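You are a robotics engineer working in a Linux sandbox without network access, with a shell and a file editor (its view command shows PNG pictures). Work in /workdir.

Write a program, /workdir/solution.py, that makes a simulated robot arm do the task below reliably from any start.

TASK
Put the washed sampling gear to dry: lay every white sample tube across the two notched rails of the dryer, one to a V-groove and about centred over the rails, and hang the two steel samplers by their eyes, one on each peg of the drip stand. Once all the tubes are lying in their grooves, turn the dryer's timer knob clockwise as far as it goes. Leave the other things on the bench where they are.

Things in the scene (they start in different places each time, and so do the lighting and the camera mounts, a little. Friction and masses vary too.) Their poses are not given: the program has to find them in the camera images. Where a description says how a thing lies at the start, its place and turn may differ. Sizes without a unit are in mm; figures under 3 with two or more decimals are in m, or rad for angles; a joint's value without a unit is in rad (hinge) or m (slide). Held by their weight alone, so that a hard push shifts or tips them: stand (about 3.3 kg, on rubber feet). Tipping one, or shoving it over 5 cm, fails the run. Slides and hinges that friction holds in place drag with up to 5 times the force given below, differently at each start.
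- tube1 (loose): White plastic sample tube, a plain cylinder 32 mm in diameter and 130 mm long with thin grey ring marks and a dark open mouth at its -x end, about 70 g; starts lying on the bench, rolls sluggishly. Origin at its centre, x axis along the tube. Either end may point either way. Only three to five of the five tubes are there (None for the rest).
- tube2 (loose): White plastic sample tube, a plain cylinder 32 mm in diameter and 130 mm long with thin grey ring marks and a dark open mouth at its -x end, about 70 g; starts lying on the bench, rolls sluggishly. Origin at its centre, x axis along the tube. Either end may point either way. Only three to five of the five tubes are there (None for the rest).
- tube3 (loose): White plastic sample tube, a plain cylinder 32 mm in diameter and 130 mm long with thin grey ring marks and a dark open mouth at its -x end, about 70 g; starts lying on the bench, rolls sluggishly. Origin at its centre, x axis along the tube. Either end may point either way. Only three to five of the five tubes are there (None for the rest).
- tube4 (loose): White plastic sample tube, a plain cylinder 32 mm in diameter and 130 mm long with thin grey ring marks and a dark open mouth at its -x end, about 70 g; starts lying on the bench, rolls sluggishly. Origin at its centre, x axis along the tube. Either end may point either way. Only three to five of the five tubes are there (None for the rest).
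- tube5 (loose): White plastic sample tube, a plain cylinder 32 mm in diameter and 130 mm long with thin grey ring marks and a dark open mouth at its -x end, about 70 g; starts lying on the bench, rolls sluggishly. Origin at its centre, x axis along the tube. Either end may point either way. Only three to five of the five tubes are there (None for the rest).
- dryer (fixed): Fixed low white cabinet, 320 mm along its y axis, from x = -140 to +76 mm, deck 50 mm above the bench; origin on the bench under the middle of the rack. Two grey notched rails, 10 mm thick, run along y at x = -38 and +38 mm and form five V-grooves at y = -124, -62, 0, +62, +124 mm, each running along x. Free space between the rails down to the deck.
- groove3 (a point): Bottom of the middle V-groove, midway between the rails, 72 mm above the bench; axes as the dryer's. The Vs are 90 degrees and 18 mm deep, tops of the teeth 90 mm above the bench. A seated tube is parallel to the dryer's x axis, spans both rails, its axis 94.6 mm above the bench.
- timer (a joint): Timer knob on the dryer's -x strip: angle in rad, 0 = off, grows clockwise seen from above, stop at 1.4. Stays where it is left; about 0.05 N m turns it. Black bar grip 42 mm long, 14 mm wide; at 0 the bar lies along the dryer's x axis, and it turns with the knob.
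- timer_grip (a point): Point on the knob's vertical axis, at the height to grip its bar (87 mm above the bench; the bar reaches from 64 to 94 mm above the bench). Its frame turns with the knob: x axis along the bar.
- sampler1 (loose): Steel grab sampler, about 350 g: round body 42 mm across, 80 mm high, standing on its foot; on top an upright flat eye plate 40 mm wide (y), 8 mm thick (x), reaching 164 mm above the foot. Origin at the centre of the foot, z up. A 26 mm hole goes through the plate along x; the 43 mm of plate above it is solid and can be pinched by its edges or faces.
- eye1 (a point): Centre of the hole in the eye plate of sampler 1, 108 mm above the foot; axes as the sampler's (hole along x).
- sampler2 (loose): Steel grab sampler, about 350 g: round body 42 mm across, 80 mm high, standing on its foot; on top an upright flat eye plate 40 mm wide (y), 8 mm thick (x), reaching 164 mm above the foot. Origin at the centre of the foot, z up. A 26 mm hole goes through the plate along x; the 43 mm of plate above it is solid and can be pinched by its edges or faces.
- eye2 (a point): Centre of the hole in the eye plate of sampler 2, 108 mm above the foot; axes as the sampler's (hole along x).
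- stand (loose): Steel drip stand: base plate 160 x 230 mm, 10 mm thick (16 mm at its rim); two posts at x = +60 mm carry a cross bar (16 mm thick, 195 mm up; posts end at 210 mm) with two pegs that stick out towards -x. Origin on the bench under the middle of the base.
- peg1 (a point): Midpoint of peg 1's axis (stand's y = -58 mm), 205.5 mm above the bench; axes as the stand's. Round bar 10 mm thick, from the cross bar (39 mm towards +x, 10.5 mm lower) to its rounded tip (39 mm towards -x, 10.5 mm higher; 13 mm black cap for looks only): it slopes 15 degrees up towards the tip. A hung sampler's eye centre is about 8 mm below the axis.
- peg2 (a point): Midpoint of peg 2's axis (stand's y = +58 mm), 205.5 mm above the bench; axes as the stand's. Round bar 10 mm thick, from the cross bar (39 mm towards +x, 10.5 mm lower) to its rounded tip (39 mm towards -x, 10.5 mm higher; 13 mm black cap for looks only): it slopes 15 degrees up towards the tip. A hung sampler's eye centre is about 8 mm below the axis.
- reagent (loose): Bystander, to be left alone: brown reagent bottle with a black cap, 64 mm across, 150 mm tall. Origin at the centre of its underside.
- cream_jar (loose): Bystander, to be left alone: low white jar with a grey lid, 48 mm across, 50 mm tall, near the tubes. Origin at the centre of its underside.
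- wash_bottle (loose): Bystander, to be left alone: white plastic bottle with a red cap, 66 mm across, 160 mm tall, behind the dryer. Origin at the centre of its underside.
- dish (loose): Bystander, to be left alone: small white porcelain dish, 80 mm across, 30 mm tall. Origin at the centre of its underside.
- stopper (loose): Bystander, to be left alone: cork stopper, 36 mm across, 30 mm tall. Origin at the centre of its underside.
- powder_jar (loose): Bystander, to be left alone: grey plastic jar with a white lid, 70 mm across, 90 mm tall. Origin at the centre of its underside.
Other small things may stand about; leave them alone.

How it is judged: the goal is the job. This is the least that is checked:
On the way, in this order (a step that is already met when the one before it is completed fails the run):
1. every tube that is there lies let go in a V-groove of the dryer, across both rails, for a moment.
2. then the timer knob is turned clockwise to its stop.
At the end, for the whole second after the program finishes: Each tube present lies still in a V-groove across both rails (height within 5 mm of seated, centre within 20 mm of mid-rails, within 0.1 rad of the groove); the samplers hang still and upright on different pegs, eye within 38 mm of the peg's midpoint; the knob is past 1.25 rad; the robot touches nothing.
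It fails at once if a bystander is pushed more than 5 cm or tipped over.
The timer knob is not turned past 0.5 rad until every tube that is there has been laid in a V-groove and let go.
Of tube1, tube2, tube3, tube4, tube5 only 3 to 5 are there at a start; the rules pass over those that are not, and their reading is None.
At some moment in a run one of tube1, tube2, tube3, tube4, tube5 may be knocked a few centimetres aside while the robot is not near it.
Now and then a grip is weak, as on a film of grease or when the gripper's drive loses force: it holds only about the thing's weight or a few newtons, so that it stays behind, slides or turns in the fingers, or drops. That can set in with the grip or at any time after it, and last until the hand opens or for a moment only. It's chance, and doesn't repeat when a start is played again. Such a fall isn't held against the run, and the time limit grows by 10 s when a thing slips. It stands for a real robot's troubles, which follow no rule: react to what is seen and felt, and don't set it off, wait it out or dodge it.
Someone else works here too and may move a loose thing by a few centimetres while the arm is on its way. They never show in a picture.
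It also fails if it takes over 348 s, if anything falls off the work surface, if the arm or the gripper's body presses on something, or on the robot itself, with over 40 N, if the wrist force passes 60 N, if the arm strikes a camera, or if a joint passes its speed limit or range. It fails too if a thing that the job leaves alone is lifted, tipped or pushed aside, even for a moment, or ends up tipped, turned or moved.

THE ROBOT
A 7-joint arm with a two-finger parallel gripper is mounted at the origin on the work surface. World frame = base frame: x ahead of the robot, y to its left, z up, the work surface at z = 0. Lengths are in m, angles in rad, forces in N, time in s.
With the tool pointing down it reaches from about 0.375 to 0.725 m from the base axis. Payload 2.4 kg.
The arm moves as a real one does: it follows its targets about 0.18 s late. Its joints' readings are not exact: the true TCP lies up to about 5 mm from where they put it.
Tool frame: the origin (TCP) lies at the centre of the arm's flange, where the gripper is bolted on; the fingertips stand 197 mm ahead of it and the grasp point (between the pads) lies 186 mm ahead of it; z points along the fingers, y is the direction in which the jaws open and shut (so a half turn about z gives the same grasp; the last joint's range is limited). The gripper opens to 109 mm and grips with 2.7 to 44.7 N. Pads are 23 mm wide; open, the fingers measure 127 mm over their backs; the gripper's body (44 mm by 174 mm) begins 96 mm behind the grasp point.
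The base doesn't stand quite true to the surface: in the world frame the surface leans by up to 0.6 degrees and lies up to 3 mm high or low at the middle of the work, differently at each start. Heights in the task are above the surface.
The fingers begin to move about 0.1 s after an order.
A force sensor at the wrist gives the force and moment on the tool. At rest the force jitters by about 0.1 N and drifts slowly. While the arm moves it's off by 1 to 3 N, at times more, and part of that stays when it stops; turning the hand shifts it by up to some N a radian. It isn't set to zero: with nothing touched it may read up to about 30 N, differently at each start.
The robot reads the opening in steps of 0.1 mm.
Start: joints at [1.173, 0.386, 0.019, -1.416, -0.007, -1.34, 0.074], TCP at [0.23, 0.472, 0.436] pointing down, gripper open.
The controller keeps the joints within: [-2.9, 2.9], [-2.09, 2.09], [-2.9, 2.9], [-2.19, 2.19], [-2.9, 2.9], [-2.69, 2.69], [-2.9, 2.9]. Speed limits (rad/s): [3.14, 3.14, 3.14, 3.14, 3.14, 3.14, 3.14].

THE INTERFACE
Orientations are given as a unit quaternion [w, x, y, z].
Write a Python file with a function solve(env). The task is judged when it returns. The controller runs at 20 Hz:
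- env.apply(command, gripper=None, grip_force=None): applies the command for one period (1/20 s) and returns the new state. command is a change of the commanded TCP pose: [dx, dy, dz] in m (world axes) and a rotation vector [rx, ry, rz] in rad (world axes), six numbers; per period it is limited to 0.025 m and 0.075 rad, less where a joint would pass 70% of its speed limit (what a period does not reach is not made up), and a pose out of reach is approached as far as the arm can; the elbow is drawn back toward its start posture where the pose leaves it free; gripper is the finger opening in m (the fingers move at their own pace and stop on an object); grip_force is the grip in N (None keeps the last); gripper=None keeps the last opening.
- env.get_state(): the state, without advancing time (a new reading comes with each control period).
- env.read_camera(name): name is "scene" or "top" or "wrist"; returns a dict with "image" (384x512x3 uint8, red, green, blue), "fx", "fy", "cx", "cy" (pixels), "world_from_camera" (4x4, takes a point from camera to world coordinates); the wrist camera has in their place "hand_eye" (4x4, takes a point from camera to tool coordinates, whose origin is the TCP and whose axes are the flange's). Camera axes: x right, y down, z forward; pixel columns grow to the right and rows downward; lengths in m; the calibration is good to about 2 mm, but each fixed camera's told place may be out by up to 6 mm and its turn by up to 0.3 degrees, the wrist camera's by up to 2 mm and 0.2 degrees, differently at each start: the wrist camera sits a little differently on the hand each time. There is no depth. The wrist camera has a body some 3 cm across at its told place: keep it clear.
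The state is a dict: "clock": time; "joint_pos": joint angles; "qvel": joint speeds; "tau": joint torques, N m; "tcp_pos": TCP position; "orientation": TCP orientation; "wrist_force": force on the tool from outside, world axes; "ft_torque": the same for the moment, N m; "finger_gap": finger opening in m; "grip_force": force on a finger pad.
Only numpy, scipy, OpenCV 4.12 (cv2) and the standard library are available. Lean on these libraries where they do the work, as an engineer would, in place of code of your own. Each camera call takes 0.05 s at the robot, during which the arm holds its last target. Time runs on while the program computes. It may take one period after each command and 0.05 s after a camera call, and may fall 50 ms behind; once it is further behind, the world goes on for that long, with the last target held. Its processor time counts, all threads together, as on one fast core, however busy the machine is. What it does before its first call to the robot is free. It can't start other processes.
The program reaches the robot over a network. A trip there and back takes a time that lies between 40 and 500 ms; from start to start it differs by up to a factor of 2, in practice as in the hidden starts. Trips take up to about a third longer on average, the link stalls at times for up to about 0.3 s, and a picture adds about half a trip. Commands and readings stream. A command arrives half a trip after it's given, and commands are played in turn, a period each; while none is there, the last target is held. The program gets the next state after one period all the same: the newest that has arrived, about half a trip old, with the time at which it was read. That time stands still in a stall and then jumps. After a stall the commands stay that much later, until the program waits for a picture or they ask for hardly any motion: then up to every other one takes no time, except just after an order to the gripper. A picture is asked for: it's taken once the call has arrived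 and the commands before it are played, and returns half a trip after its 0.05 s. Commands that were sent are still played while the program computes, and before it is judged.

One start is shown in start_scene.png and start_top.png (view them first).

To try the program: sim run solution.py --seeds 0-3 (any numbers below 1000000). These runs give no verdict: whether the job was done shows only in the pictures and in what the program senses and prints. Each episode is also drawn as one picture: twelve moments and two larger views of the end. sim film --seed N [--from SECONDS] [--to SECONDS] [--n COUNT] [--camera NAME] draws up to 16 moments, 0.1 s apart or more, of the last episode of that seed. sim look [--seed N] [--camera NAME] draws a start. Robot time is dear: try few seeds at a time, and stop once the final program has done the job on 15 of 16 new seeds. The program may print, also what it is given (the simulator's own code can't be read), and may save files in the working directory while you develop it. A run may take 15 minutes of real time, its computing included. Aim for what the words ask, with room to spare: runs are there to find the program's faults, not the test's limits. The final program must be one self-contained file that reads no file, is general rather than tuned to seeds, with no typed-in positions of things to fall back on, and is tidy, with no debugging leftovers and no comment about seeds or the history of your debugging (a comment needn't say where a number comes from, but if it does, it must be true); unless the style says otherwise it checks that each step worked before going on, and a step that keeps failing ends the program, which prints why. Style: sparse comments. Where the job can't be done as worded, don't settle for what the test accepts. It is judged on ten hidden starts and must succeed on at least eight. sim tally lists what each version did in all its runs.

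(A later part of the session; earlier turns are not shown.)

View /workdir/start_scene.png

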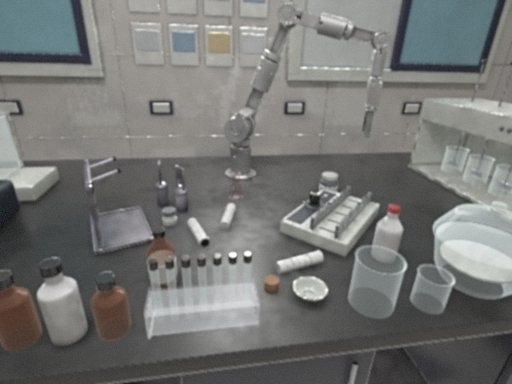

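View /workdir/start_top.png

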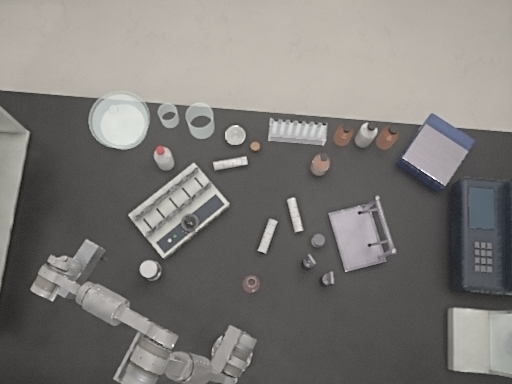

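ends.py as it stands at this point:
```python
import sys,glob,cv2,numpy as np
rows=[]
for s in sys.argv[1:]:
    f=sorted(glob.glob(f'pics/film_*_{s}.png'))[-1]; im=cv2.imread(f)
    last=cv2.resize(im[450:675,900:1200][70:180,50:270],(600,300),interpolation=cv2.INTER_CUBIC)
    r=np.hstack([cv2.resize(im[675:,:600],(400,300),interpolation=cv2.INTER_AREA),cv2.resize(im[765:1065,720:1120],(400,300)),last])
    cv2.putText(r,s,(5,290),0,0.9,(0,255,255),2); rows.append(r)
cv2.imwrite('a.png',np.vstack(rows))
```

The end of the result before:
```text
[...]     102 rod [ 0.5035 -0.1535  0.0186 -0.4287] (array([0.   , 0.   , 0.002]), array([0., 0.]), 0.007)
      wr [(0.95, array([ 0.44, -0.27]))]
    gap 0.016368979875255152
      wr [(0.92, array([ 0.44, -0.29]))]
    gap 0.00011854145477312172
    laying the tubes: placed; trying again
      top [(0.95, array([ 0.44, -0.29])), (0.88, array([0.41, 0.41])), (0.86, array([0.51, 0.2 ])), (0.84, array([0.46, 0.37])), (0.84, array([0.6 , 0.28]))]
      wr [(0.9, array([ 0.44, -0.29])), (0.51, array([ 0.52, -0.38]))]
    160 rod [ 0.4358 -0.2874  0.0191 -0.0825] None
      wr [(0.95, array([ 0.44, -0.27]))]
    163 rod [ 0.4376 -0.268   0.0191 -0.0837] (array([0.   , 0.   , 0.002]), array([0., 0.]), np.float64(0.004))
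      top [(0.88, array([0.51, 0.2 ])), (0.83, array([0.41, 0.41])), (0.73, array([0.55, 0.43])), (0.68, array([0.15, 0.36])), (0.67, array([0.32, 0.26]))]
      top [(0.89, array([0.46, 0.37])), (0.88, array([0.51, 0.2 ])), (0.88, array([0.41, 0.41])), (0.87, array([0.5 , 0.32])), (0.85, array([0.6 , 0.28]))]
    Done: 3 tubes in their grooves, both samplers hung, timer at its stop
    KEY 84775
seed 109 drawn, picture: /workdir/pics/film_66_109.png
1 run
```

```bash
cd /workdir && rm hook.py; sim run solution.py --seeds 112-115 | grep -v drawn; sim tally | tail -1; python3 ends.py 112 113 114 115
```

View /workdir/a.png

```text
seed 112: ran (168.82 s, 4.12 s of it while the program computed)
  peaks (forces smoothed over 0.04 s; joint_speed as a share of its limit): {'wrist_N': 11.4, 'joint_speed': 0.49}; upsets: ['tube1 knocked at 53.8 s']
  printed:
    Done: 5 tubes in their grooves, both samplers hung, timer at its stop
seed 113: ran (171.21 s, 3.79 s of it while the program computed)
  peaks (forces smoothed over 0.04 s; joint_speed as a share of its limit): {'wrist_N': 12.49, 'joint_speed': 0.5}
  printed:
    The grip feels weak; gripping again
    Done: 5 tubes in their grooves, both samplers hung, timer at its stop
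seed 114: ran (207.0 s, 4.24 s of it while the program computed)
  peaks (forces smoothed over 0.04 s; joint_speed as a share of its limit): {'wrist_N': 14.35, 'joint_speed': 0.5}; upsets: ['tube1 knocked at 8.9 s']
  printed:
    hanging the samplers: the sampler has slid in the fingers; trying again
    hanging the samplers: the sampler has slid in the fingers; trying again
    Done: 3 tubes in their grooves, both samplers hung, timer at its stop
seed 115: ran (157.54 s, 2.65 s of it while the program computed)
  peaks (forces smoothed over 0.04 s; joint_speed as a share of its limit): {'wrist_N': 12.4, 'joint_speed': 0.46}; upsets: ['tube1 knocked at 34.2 s']
  printed:
    Done: 4 tubes in their grooves, both samplers hung, timer at its stop
4 run
version 9, solution.py as it stands: 4 runs, on seeds 112-115; peak wrist force 14 N, highest fall 1 mm, largest shift of a thing to be left alone 0 mm
```

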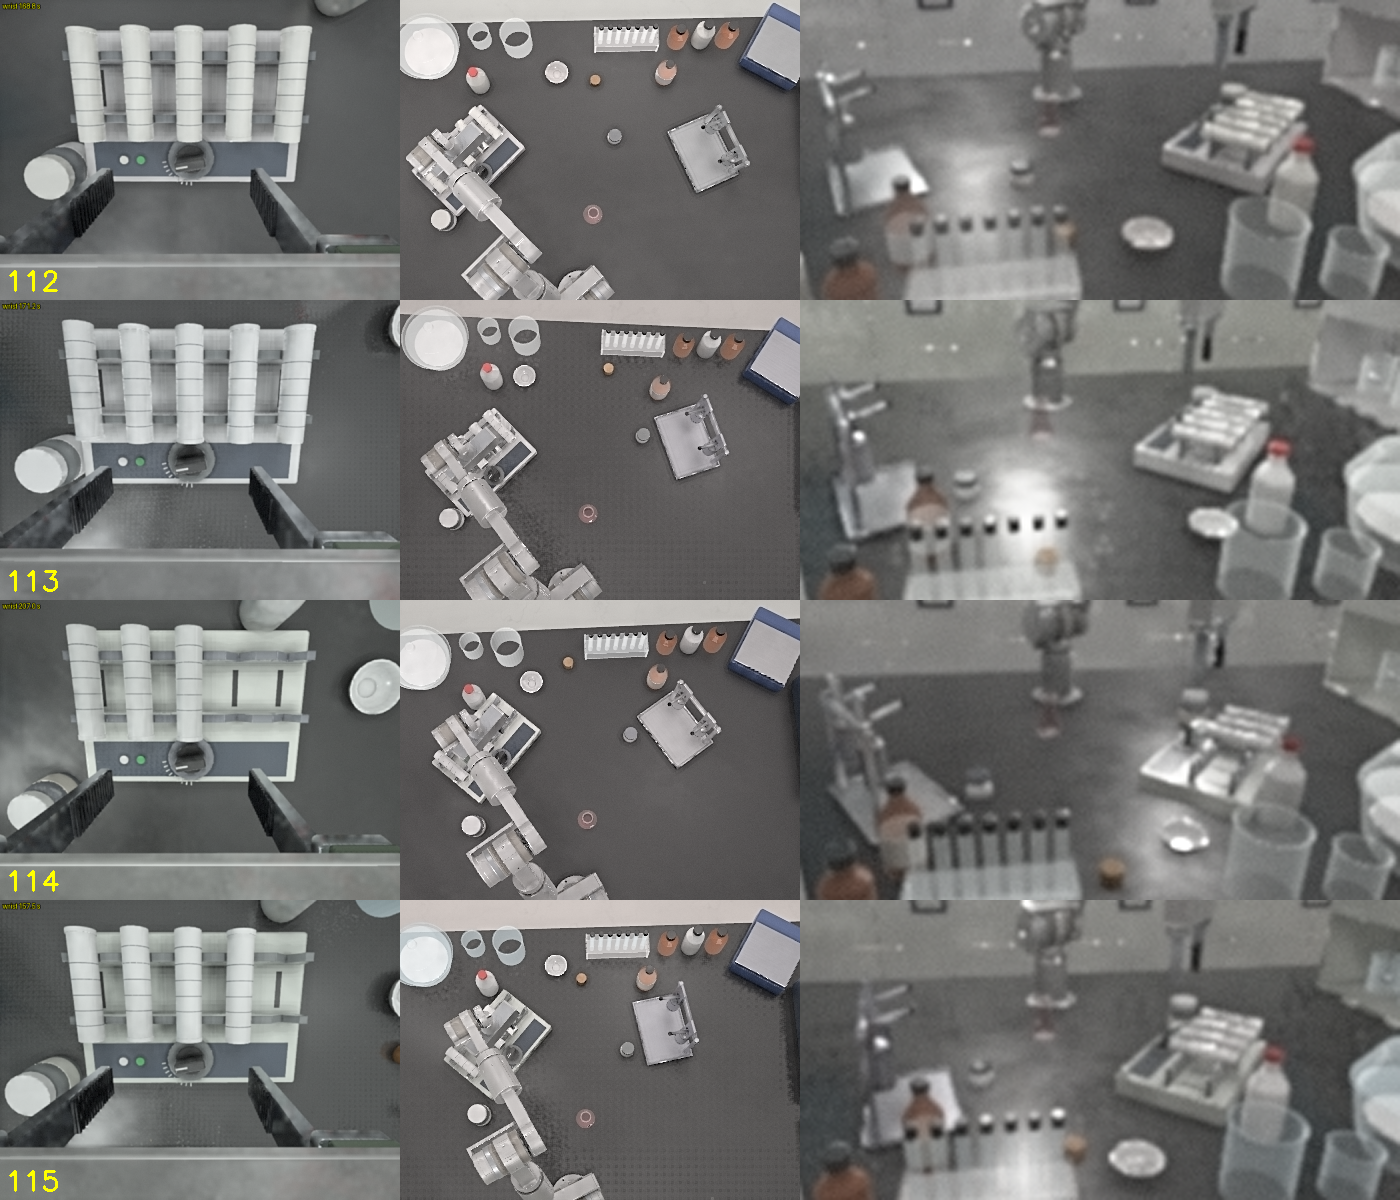

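```bash
cd /workdir && ls hook.py 2>&1; sim film --seed 114 --from 18 --to 110 --n 16 --camera wrist; cp $(ls -t pics/part_*_114.png | head -1) b.png; sim run solution.py --seeds 116-119 | grep -v drawn; sim tally | tail -1; python3 ends.py 116 117 118 119
```

View /workdir/a.png

View /workdir/b.png

```text
ls: cannot access 'hook.py': No such file or directory
picture: /workdir/pics/part_11_114.png
seed 116: ran (162.89 s, 2.73 s of it while the program computed)
  peaks (forces smoothed over 0.04 s; joint_speed as a share of its limit): {'wrist_N': 19.38, 'joint_speed': 0.46}; upsets: ['tube4 knocked at 47.2 s']
  printed:
    Done: 4 tubes in their grooves, both samplers hung, timer at its stop
seed 117: ran (175.31 s, 3.23 s of it while the program computed)
  peaks (forces smoothed over 0.04 s; joint_speed as a share of its limit): {'wrist_N': 19.55, 'joint_speed': 0.6}; upsets: ['tube1 knocked at 49.7 s', 'tube1 was moved 29 mm at 64.2 s']
  printed:
    Done: 5 tubes in their grooves, both samplers hung, timer at its stop
seed 118: ran (138.52 s, 2.62 s of it while the program computed)
  peaks (forces smoothed over 0.04 s; joint_speed as a share of its limit): {'wrist_N': 15.13, 'joint_speed': 0.51}; upsets: ['tube4 knocked at 23.5 s', 'tube1 was moved 15 mm at 63.1 s']
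  printed:
    The grip feels weak; gripping again
    Done: 3 tubes in their grooves, both samplers hung, timer at its stop
seed 119: ran (189.64 s, 2.68 s of it while the program computed)
  peaks (forces smoothed over 0.04 s; joint_speed as a share of its limit): {'wrist_N': 7.72, 'joint_speed': 0.5}; upsets: ['tube4 knocked at 39.0 s', 'tube1 was moved 27 mm at 52.2 s']
  printed:
    Done: 5 tubes in their grooves, both samplers hung, timer at its stop
4 run
version 9, solution.py as it stands: 8 runs, on seeds 112-119; peak wrist force 20 N, highest fall 2 mm, largest shift of a thing to be left alone 8 mm
```

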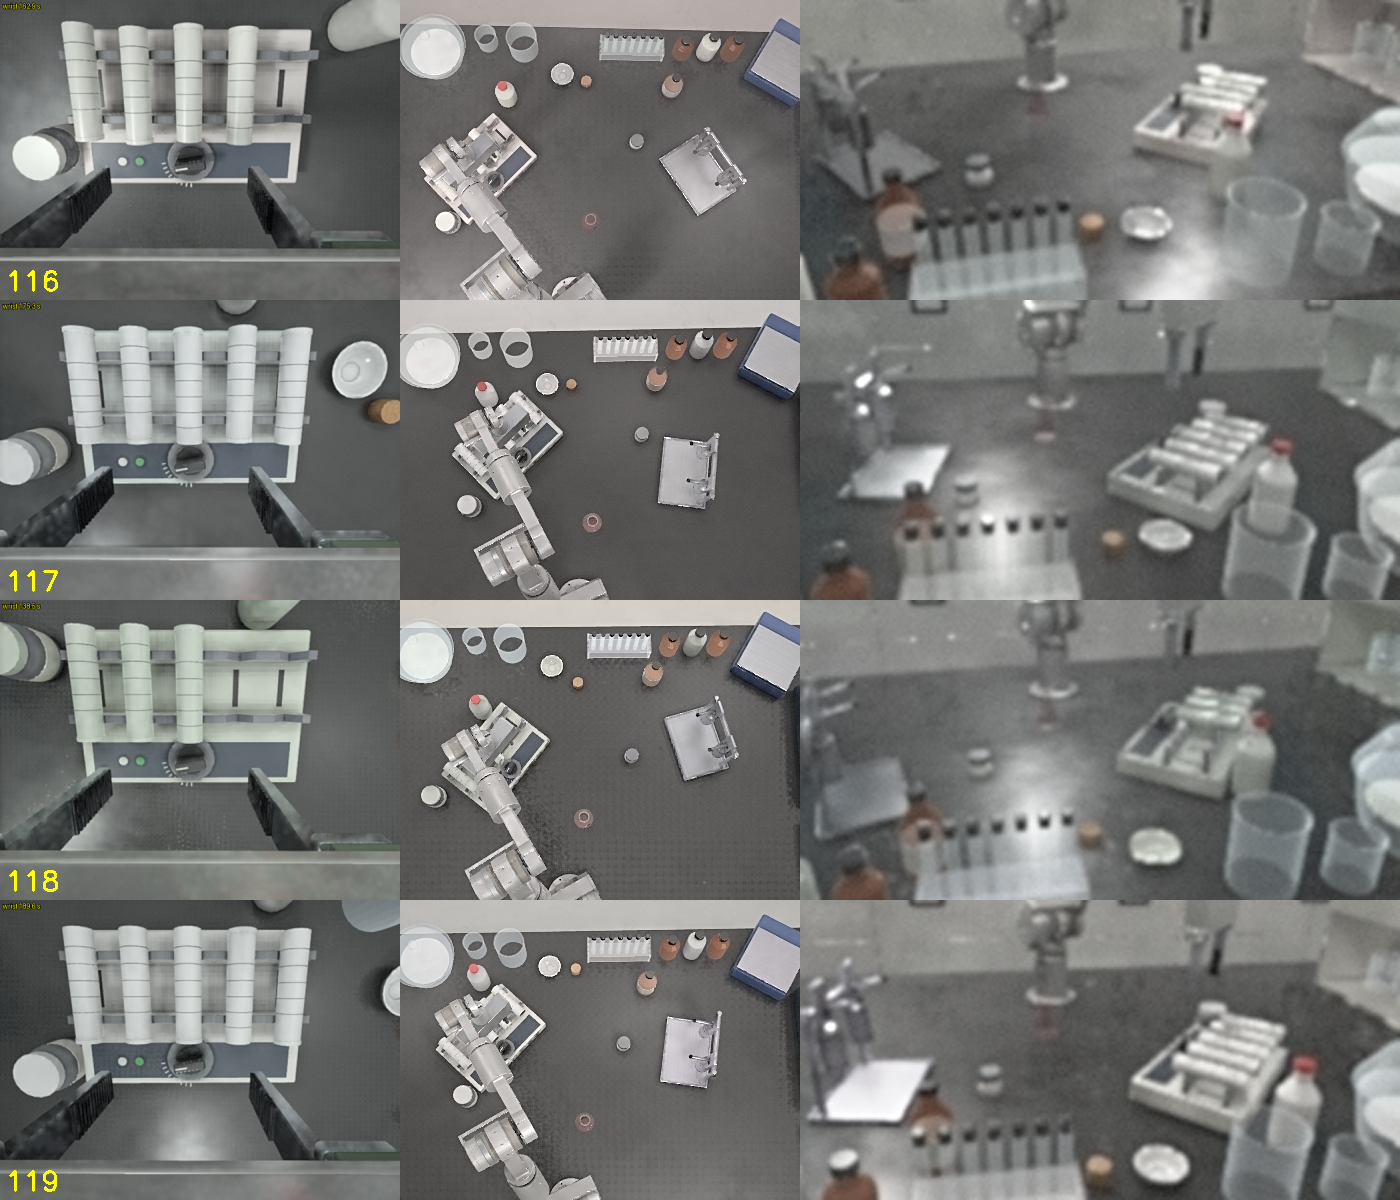

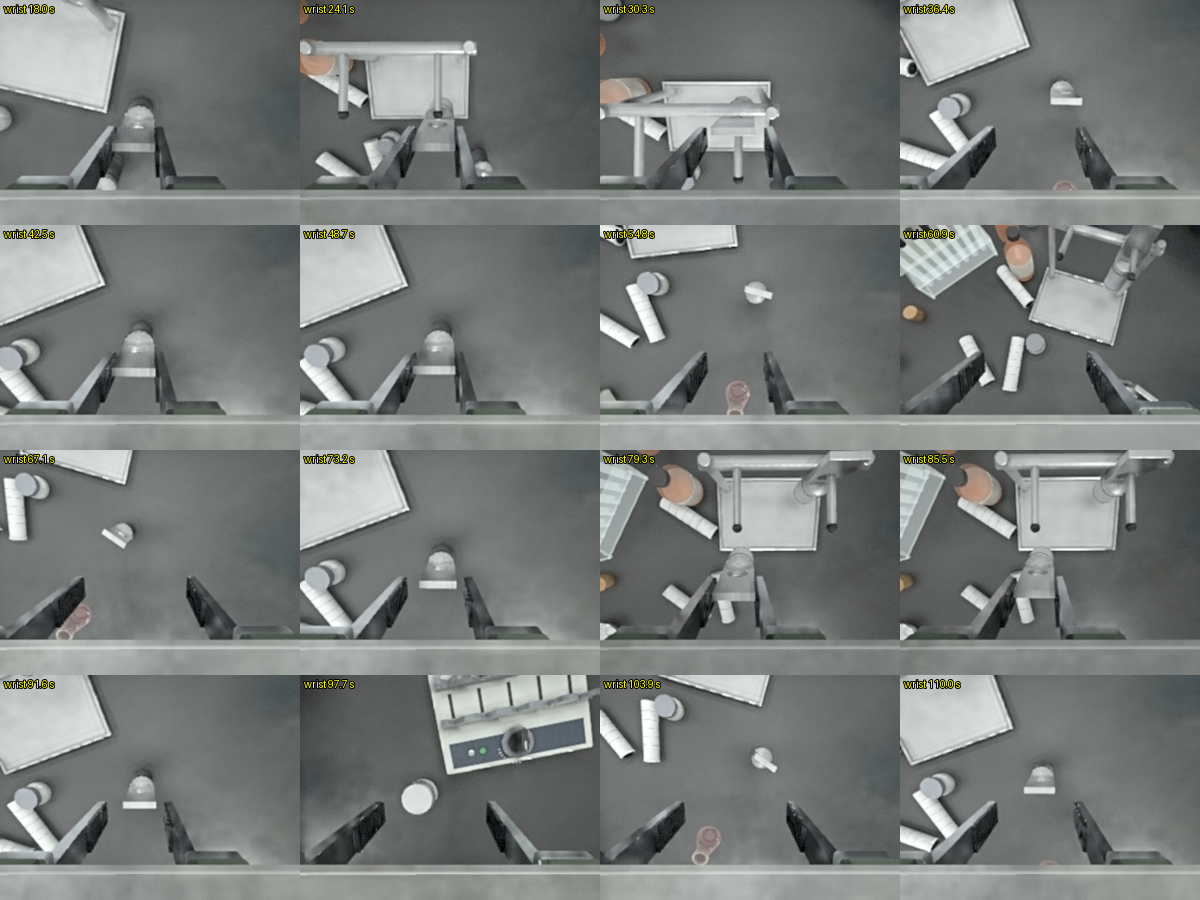

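```bash
cd /workdir && cat > ov.py <<'E'
import sys,subprocess,cv2,numpy as np
def pair(s,a,b):
    f=subprocess.run(f'sim film --seed {s} --from {a} --to {b} --n 2 --camera top',shell=True,capture_output=True,text=True).stdout.split()[-1]
    im=cv2.imread(f); a,b=im[100:330,150:420],im[100:330,750:1020]
    return cv2.resize(np.dstack([a.mean(2),a.mean(2),b.mean(2)]).astype(np.uint8),None,fx=1.8,fy=1.8,interpolation=cv2.INTER_CUBIC)
cols=[]
for arg in sys.argv[1:]:
    s,k,e=arg.split(':'); c=np.vstack([pair(s,0,k),pair(s,0,e)]); cv2.putText(c,s,(5,30),0,1,(0,255,255),2); cols.append(c)
cv2.imwrite('a.png',np.hstack(cols))
E
python3 ov.py 116:60:162 117:60:175 118:60:138 119:60:189
```

View /workdir/a.png

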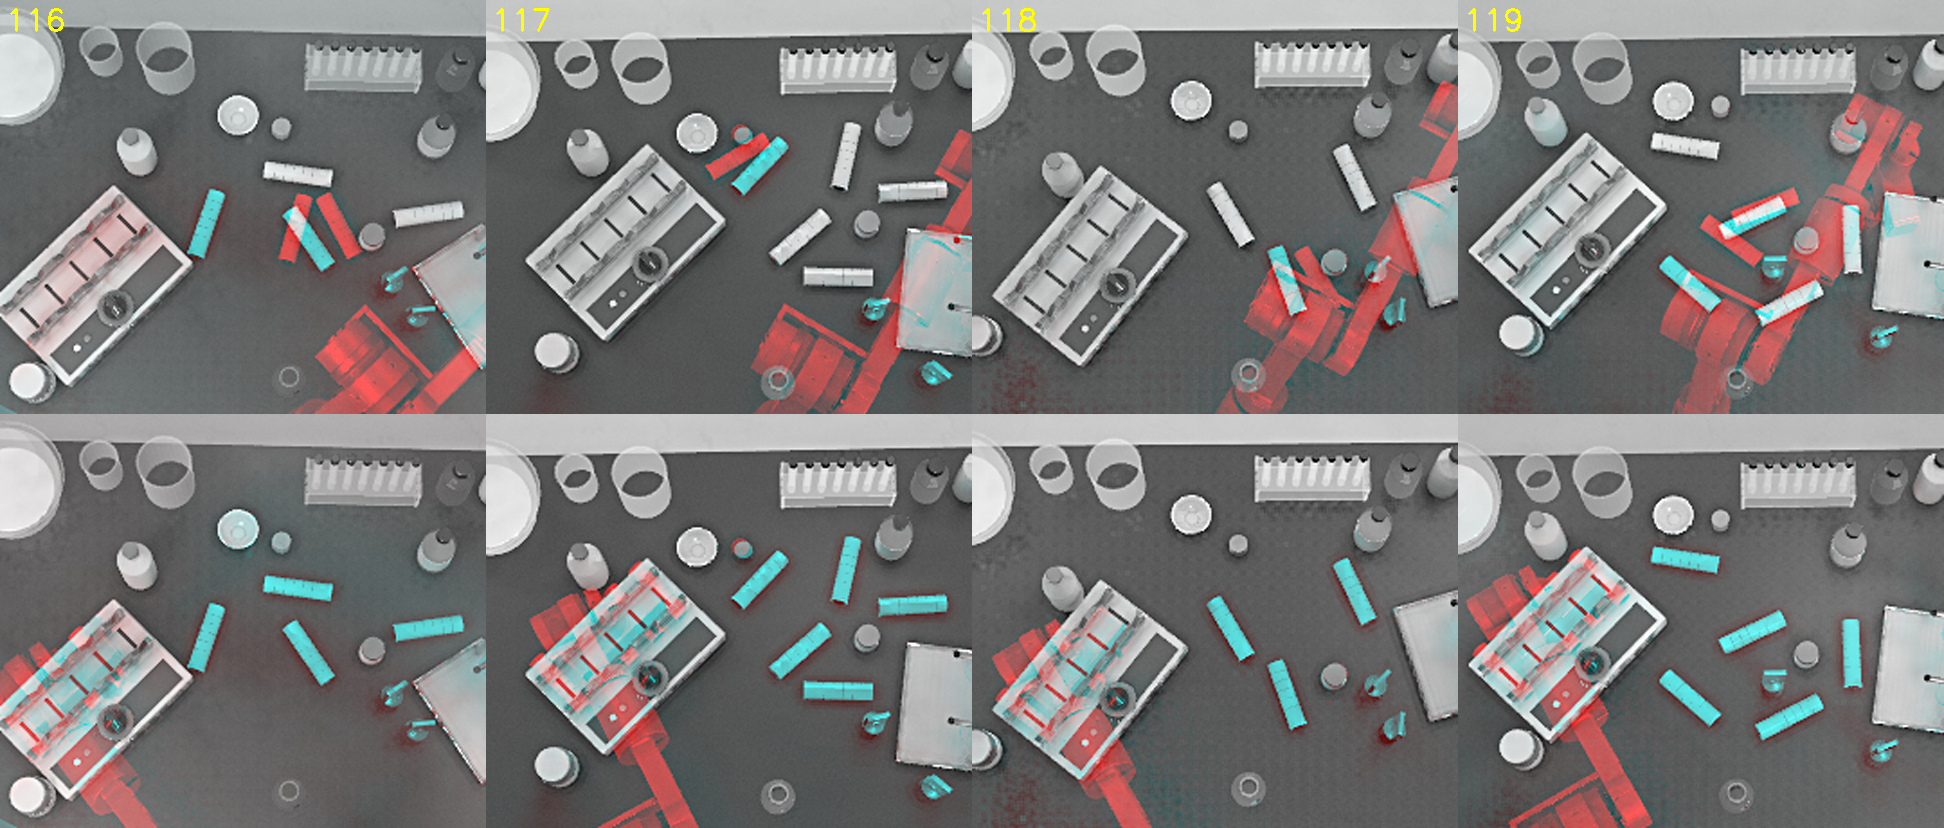

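```bash
cd /workdir && sim run solution.py --seeds 120-123 | grep -v drawn; sim tally | tail -1; python3 ends.py 120 121 122 123
```

View /workdir/a.png

```text
seed 120: ran (187.94 s, 3.4 s of it while the program computed)
  peaks (forces smoothed over 0.04 s; joint_speed as a share of its limit): {'wrist_N': 9.29, 'joint_speed': 0.49}
  printed:
    laying the tubes: it slipped out of the fingers; trying again
    The grip feels weak; gripping again
    Done: 5 tubes in their grooves, both samplers hung, timer at its stop
seed 121: ran (158.38 s, 2.9 s of it while the program computed)
  peaks (forces smoothed over 0.04 s; joint_speed as a share of its limit): {'wrist_N': 11.73, 'joint_speed': 0.45}; upsets: ['tube1 was moved 15 mm at 13.1 s', 'tube2 knocked at 58.5 s']
  printed:
    The grip feels weak; gripping again
    Done: 4 tubes in their grooves, both samplers hung, timer at its stop
seed 122: ran (146.92 s, 3.16 s of it while the program computed)
  peaks (forces smoothed over 0.04 s; joint_speed as a share of its limit): {'wrist_N': 11.67, 'joint_speed': 0.47}; upsets: ['tube2 was moved 25 mm at 35.0 s', 'tube5 knocked at 37.7 s']
  printed:
    Done: 4 tubes in their grooves, both samplers hung, timer at its stop
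seed 123: ran (185.97 s, 3.05 s of it while the program computed)
  peaks (forces smoothed over 0.04 s; joint_speed as a share of its limit): {'wrist_N': 17.87, 'joint_speed': 0.43}; upsets: ['tube1 was moved 18 mm at 5.1 s', 'tube5 knocked at 55.5 s']
  printed:
    hanging the samplers: it slipped out of the fingers; trying again
    Done: 3 tubes in their grooves, both samplers hung, timer at its stop
4 run
version 9, solution.py as it stands: 12 runs, on seeds 112-123; peak wrist force 20 N, highest fall 55 mm, largest shift of a thing to be left alone 8 mm
```

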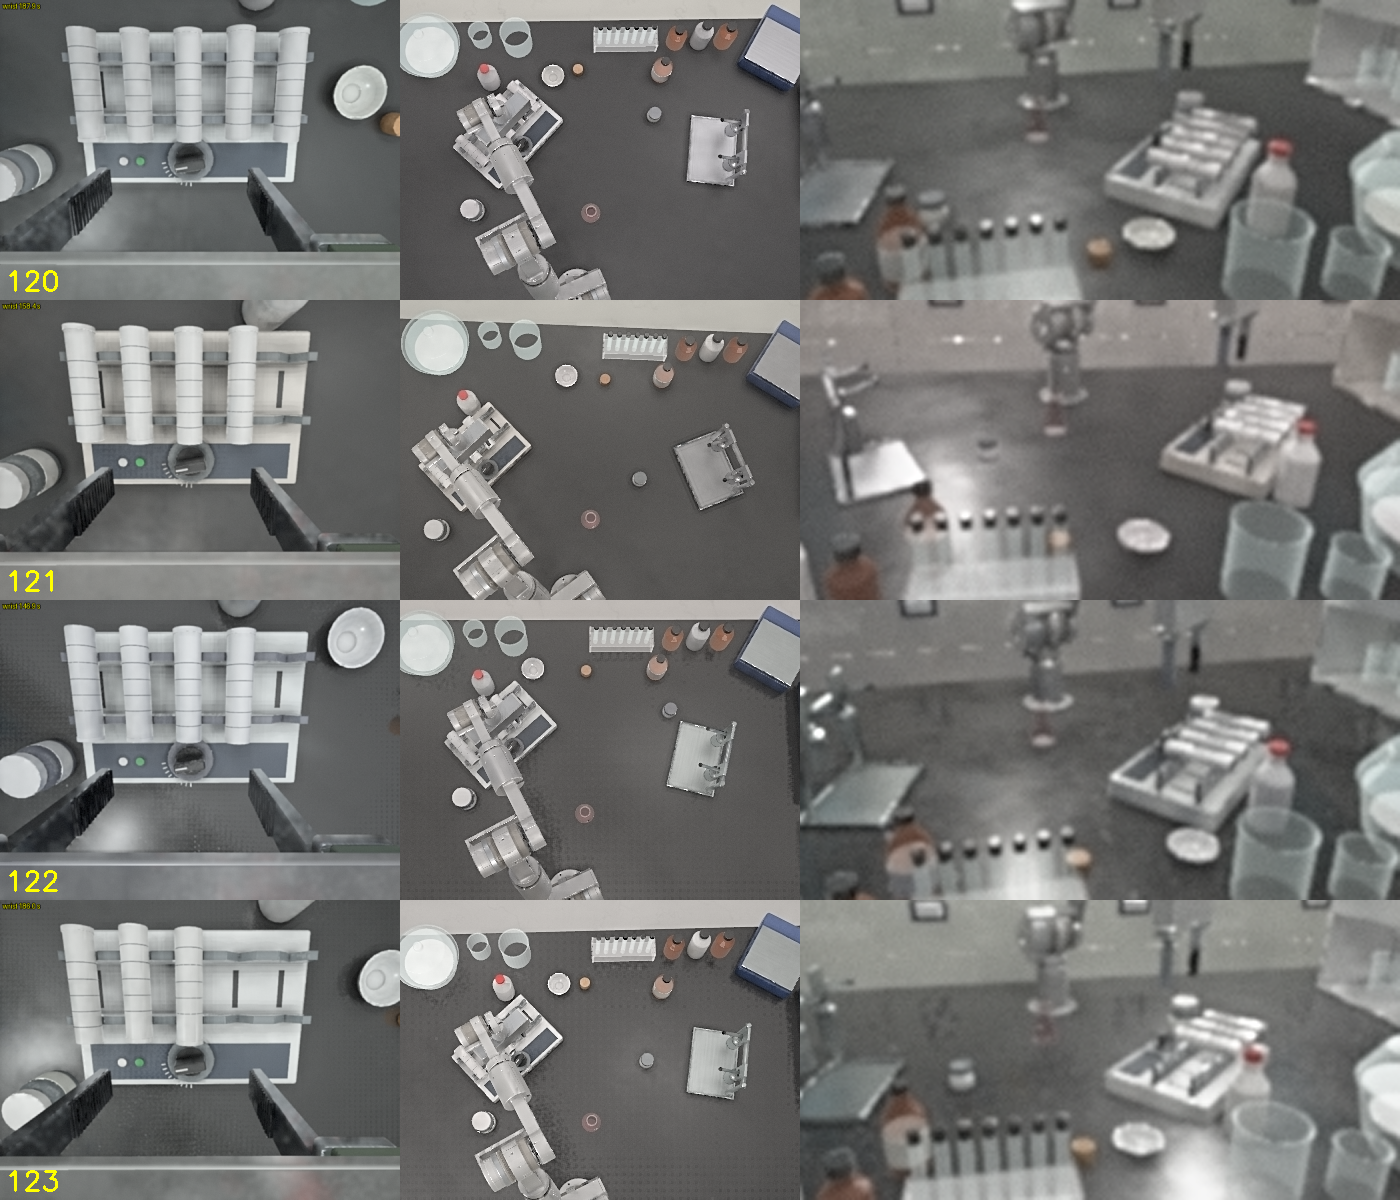

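```bash
cd /workdir && sim run solution.py --seeds 124-127 | grep -v drawn; sim tally | tail -4; python3 ends.py 124 125 126 127; sim film --seed 123 --from 10 --to 110 --n 16 --camera wrist; cp $(ls -t pics/part_*_123.png | head -1) b.png
```

View /workdir/a.png

View /workdir/b.png

```text
seed 124: ran (156.49 s, 2.8 s of it while the program computed)
  peaks (forces smoothed over 0.04 s; joint_speed as a share of its limit): {'wrist_N': 8.58, 'joint_speed': 0.49}; upsets: ['tube5 knocked at 25.6 s']
  printed:
    Done: 4 tubes in their grooves, both samplers hung, timer at its stop
seed 125: ran (154.55 s, 2.75 s of it while the program computed)
  peaks (forces smoothed over 0.04 s; joint_speed as a share of its limit): {'wrist_N': 18.93, 'joint_speed': 0.54}; upsets: ['tube1 was moved 32 mm at 79.5 s']
  printed:
    Done: 4 tubes in their grooves, both samplers hung, timer at its stop
seed 126: ran (142.44 s, 2.71 s of it while the program computed)
  peaks (forces smoothed over 0.04 s; joint_speed as a share of its limit): {'wrist_N': 11.47, 'joint_speed': 0.49}; upsets: ['tube1 knocked at 23.7 s', 'tube1 was moved 18 mm at 82.1 s']
  printed:
    Done: 3 tubes in their grooves, both samplers hung, timer at its stop
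seed 127: ran (180.58 s, 18.84 s of it while the program computed)
  peaks (forces smoothed over 0.04 s; joint_speed as a share of its limit): {'wrist_N': 7.35, 'joint_speed': 0.51}; upsets: ['tube5 knocked at 29.7 s']
  printed:
    laying the tubes: there is no room for the hand where it lies; trying again
    laying the tubes: there is no room for the hand where it lies; trying again
    laying the tubes: there is no room for the hand where it lies; trying again
    laying the tubes: there is no room for the hand where it lies; trying again
    laying the tubes: there is no room for the hand where it lies; trying again
    laying the tubes: there is no room for the hand where it lies; trying again
    laying the tubes: there is no room for the hand where it lies; trying again
    Stopped: laying the tubes keeps failing: there is no room for the hand where it lies
4 run
version 6, dev.py: 37 runs, on seeds 0-9,13-14,18-26,104-105,107,109,111; peak wrist force 61 N, highest fall 207 mm, largest shift of a thing to be left alone 12 mm
version 7, solution.py: 8 runs, on seeds 100-107; peak wrist force 26 N, highest fall 2 mm, largest shift of a thing to be left alone 13 mm
version 8, solution.py: 4 runs, on seeds 108-111; peak wrist force 14 N, highest fall 1 mm, largest shift of a thing to be left alone 3 mm
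version 9, solution.py as it stands: 16 runs, on seeds 112-127; peak wrist force 20 N, highest fall 55 mm, largest shift of a thing to be left alone 8 mm
picture: /workdir/pics/part_20_123.png
```

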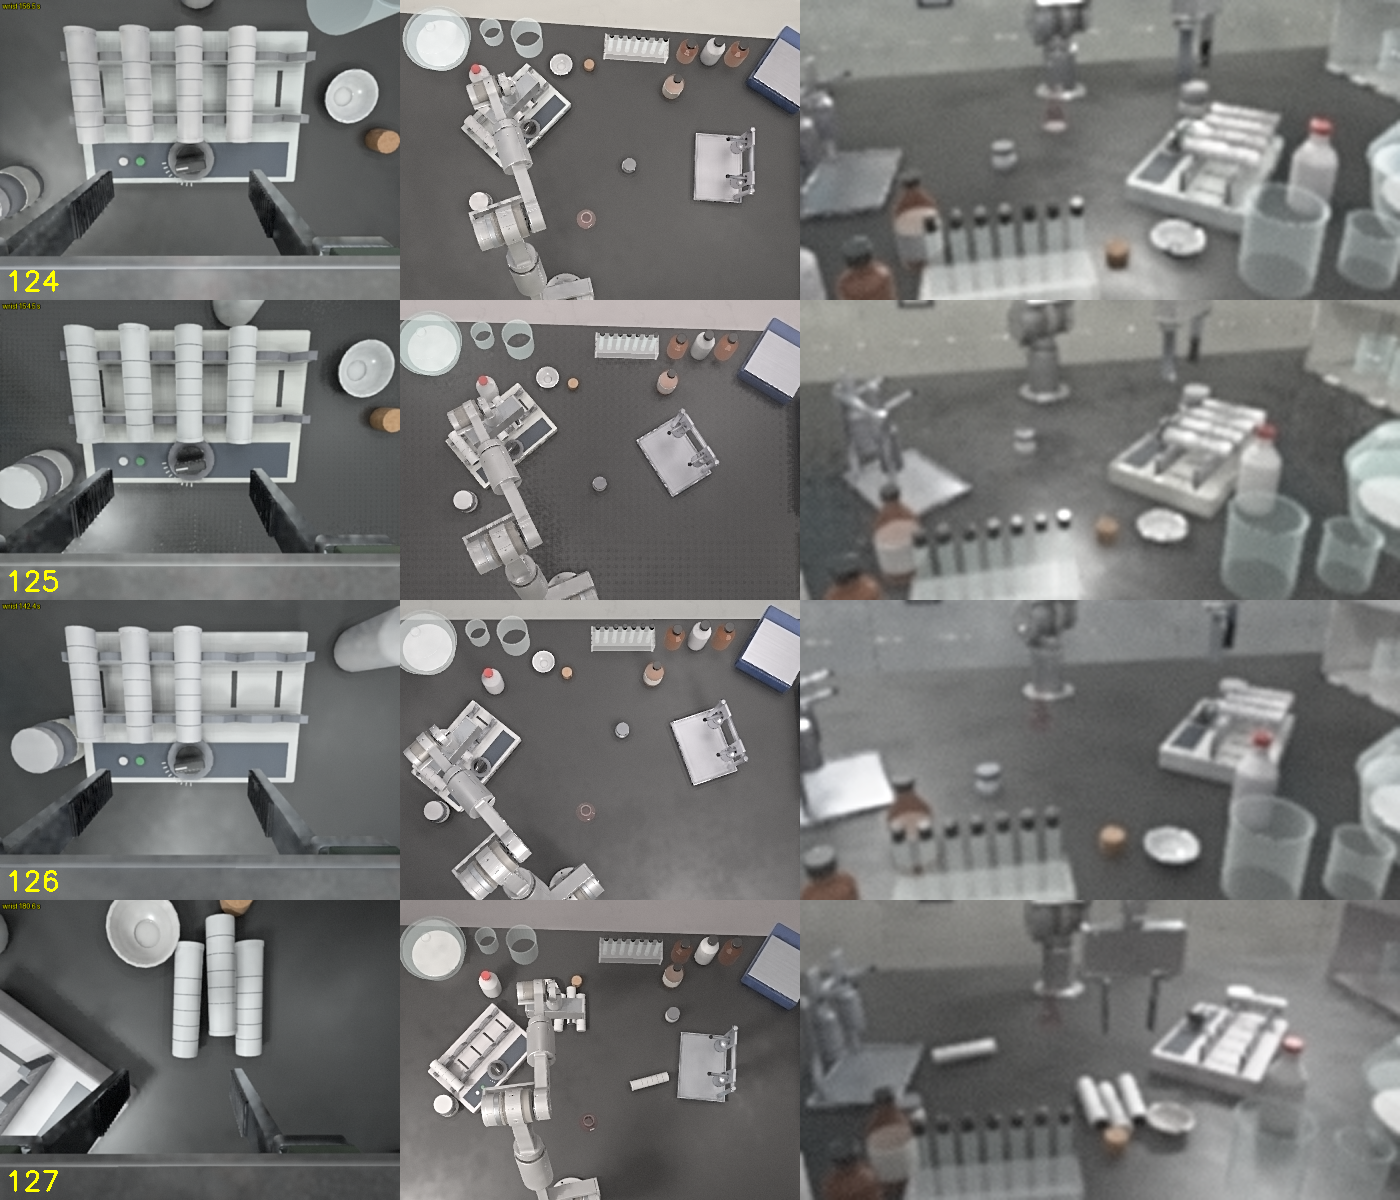

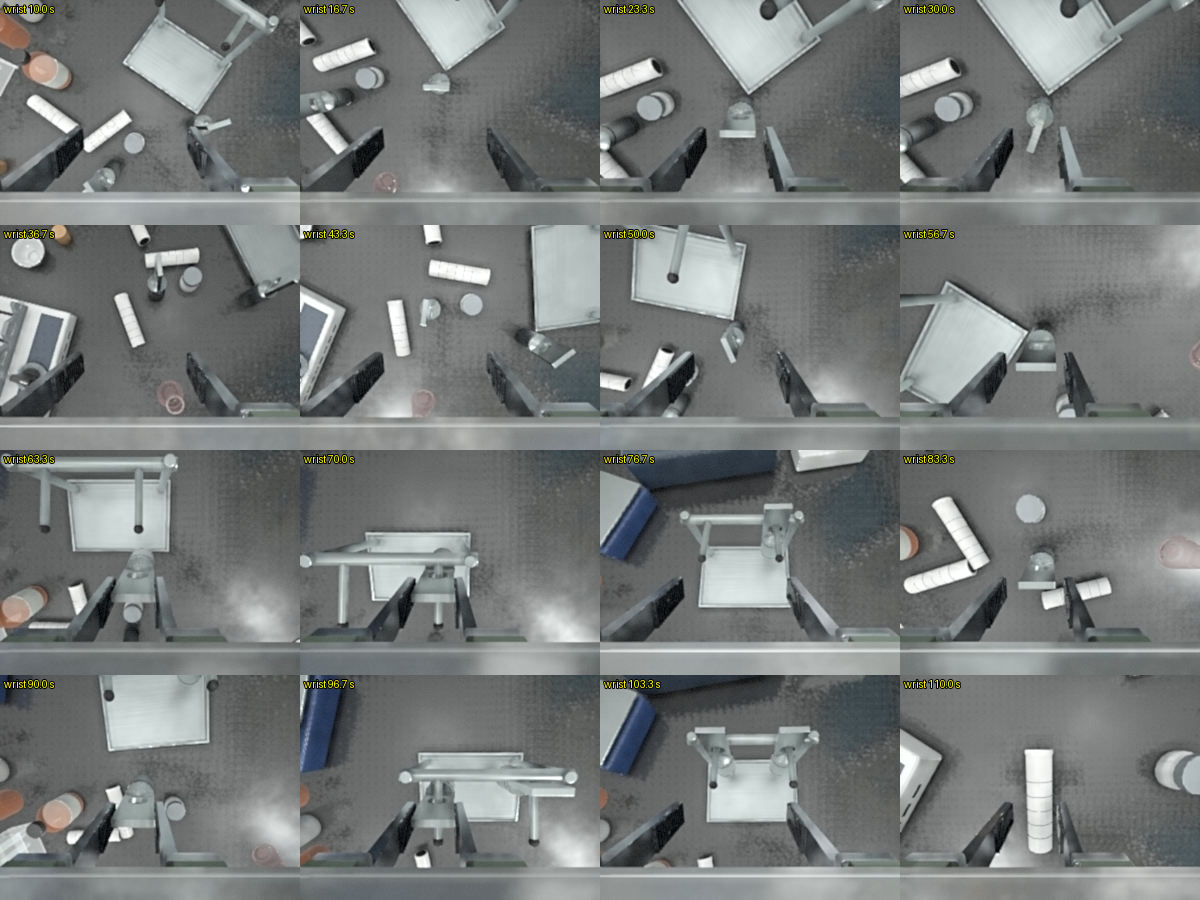

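```bash
cd /workdir && wc -l solution.py && grep -nE "^(import|from) |print\(|open\(|[Ss]eed|debug|TODO" solution.py; grep -n "#" solution.py; sim tally | tail -1
```

```text
1388 solution.py
2:from collections import deque
3:from itertools import product
5:import cv2
6:import numpy as np
7:from scipy import fft, ndimage
8:from scipy.optimize import least_squares
9:from scipy.spatial import KDTree
10:from scipy.spatial.transform import Rotation
702:            print("The grip feels weak; gripping again")
878:                print(f"{name}: {fault}; trying again")
1381:        print(f"Done: {sum(self.filled)} tubes in their grooves, both samplers hung, timer at its stop")
1388:        print("Stopped:", fault)
48:# ---------------------------------------------------------------- pictures
104:# An edge model has one row per edge point: position, direction, and which side is the brighter (+1 left, 0 either).
236:# ---------------------------------------------------------------- the things
264:# A fallen sampler, from the middle of its body with x towards the eye: dark rings and foot, then hole and plate.
493:# ---------------------------------------------------------------- the arm
501:# Points on the hand, in tool axes from the grasp point. The body includes the camera and the wrist.
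713:# ---------------------------------------------------------------- the job
732:    # ---- knowing where things are
816:    # ---- getting about
883:    # ---- samplers
1068:    # ---- tubes
1118:        # The closing fingers should draw the rod away from a thing it lies against, not press it into it.
1341:    # ---- timer
version 9, solution.py as it stands: 16 runs, on seeds 112-127; peak wrist force 20 N, highest fall 55 mm, largest shift of a thing to be left alone 8 mm
```

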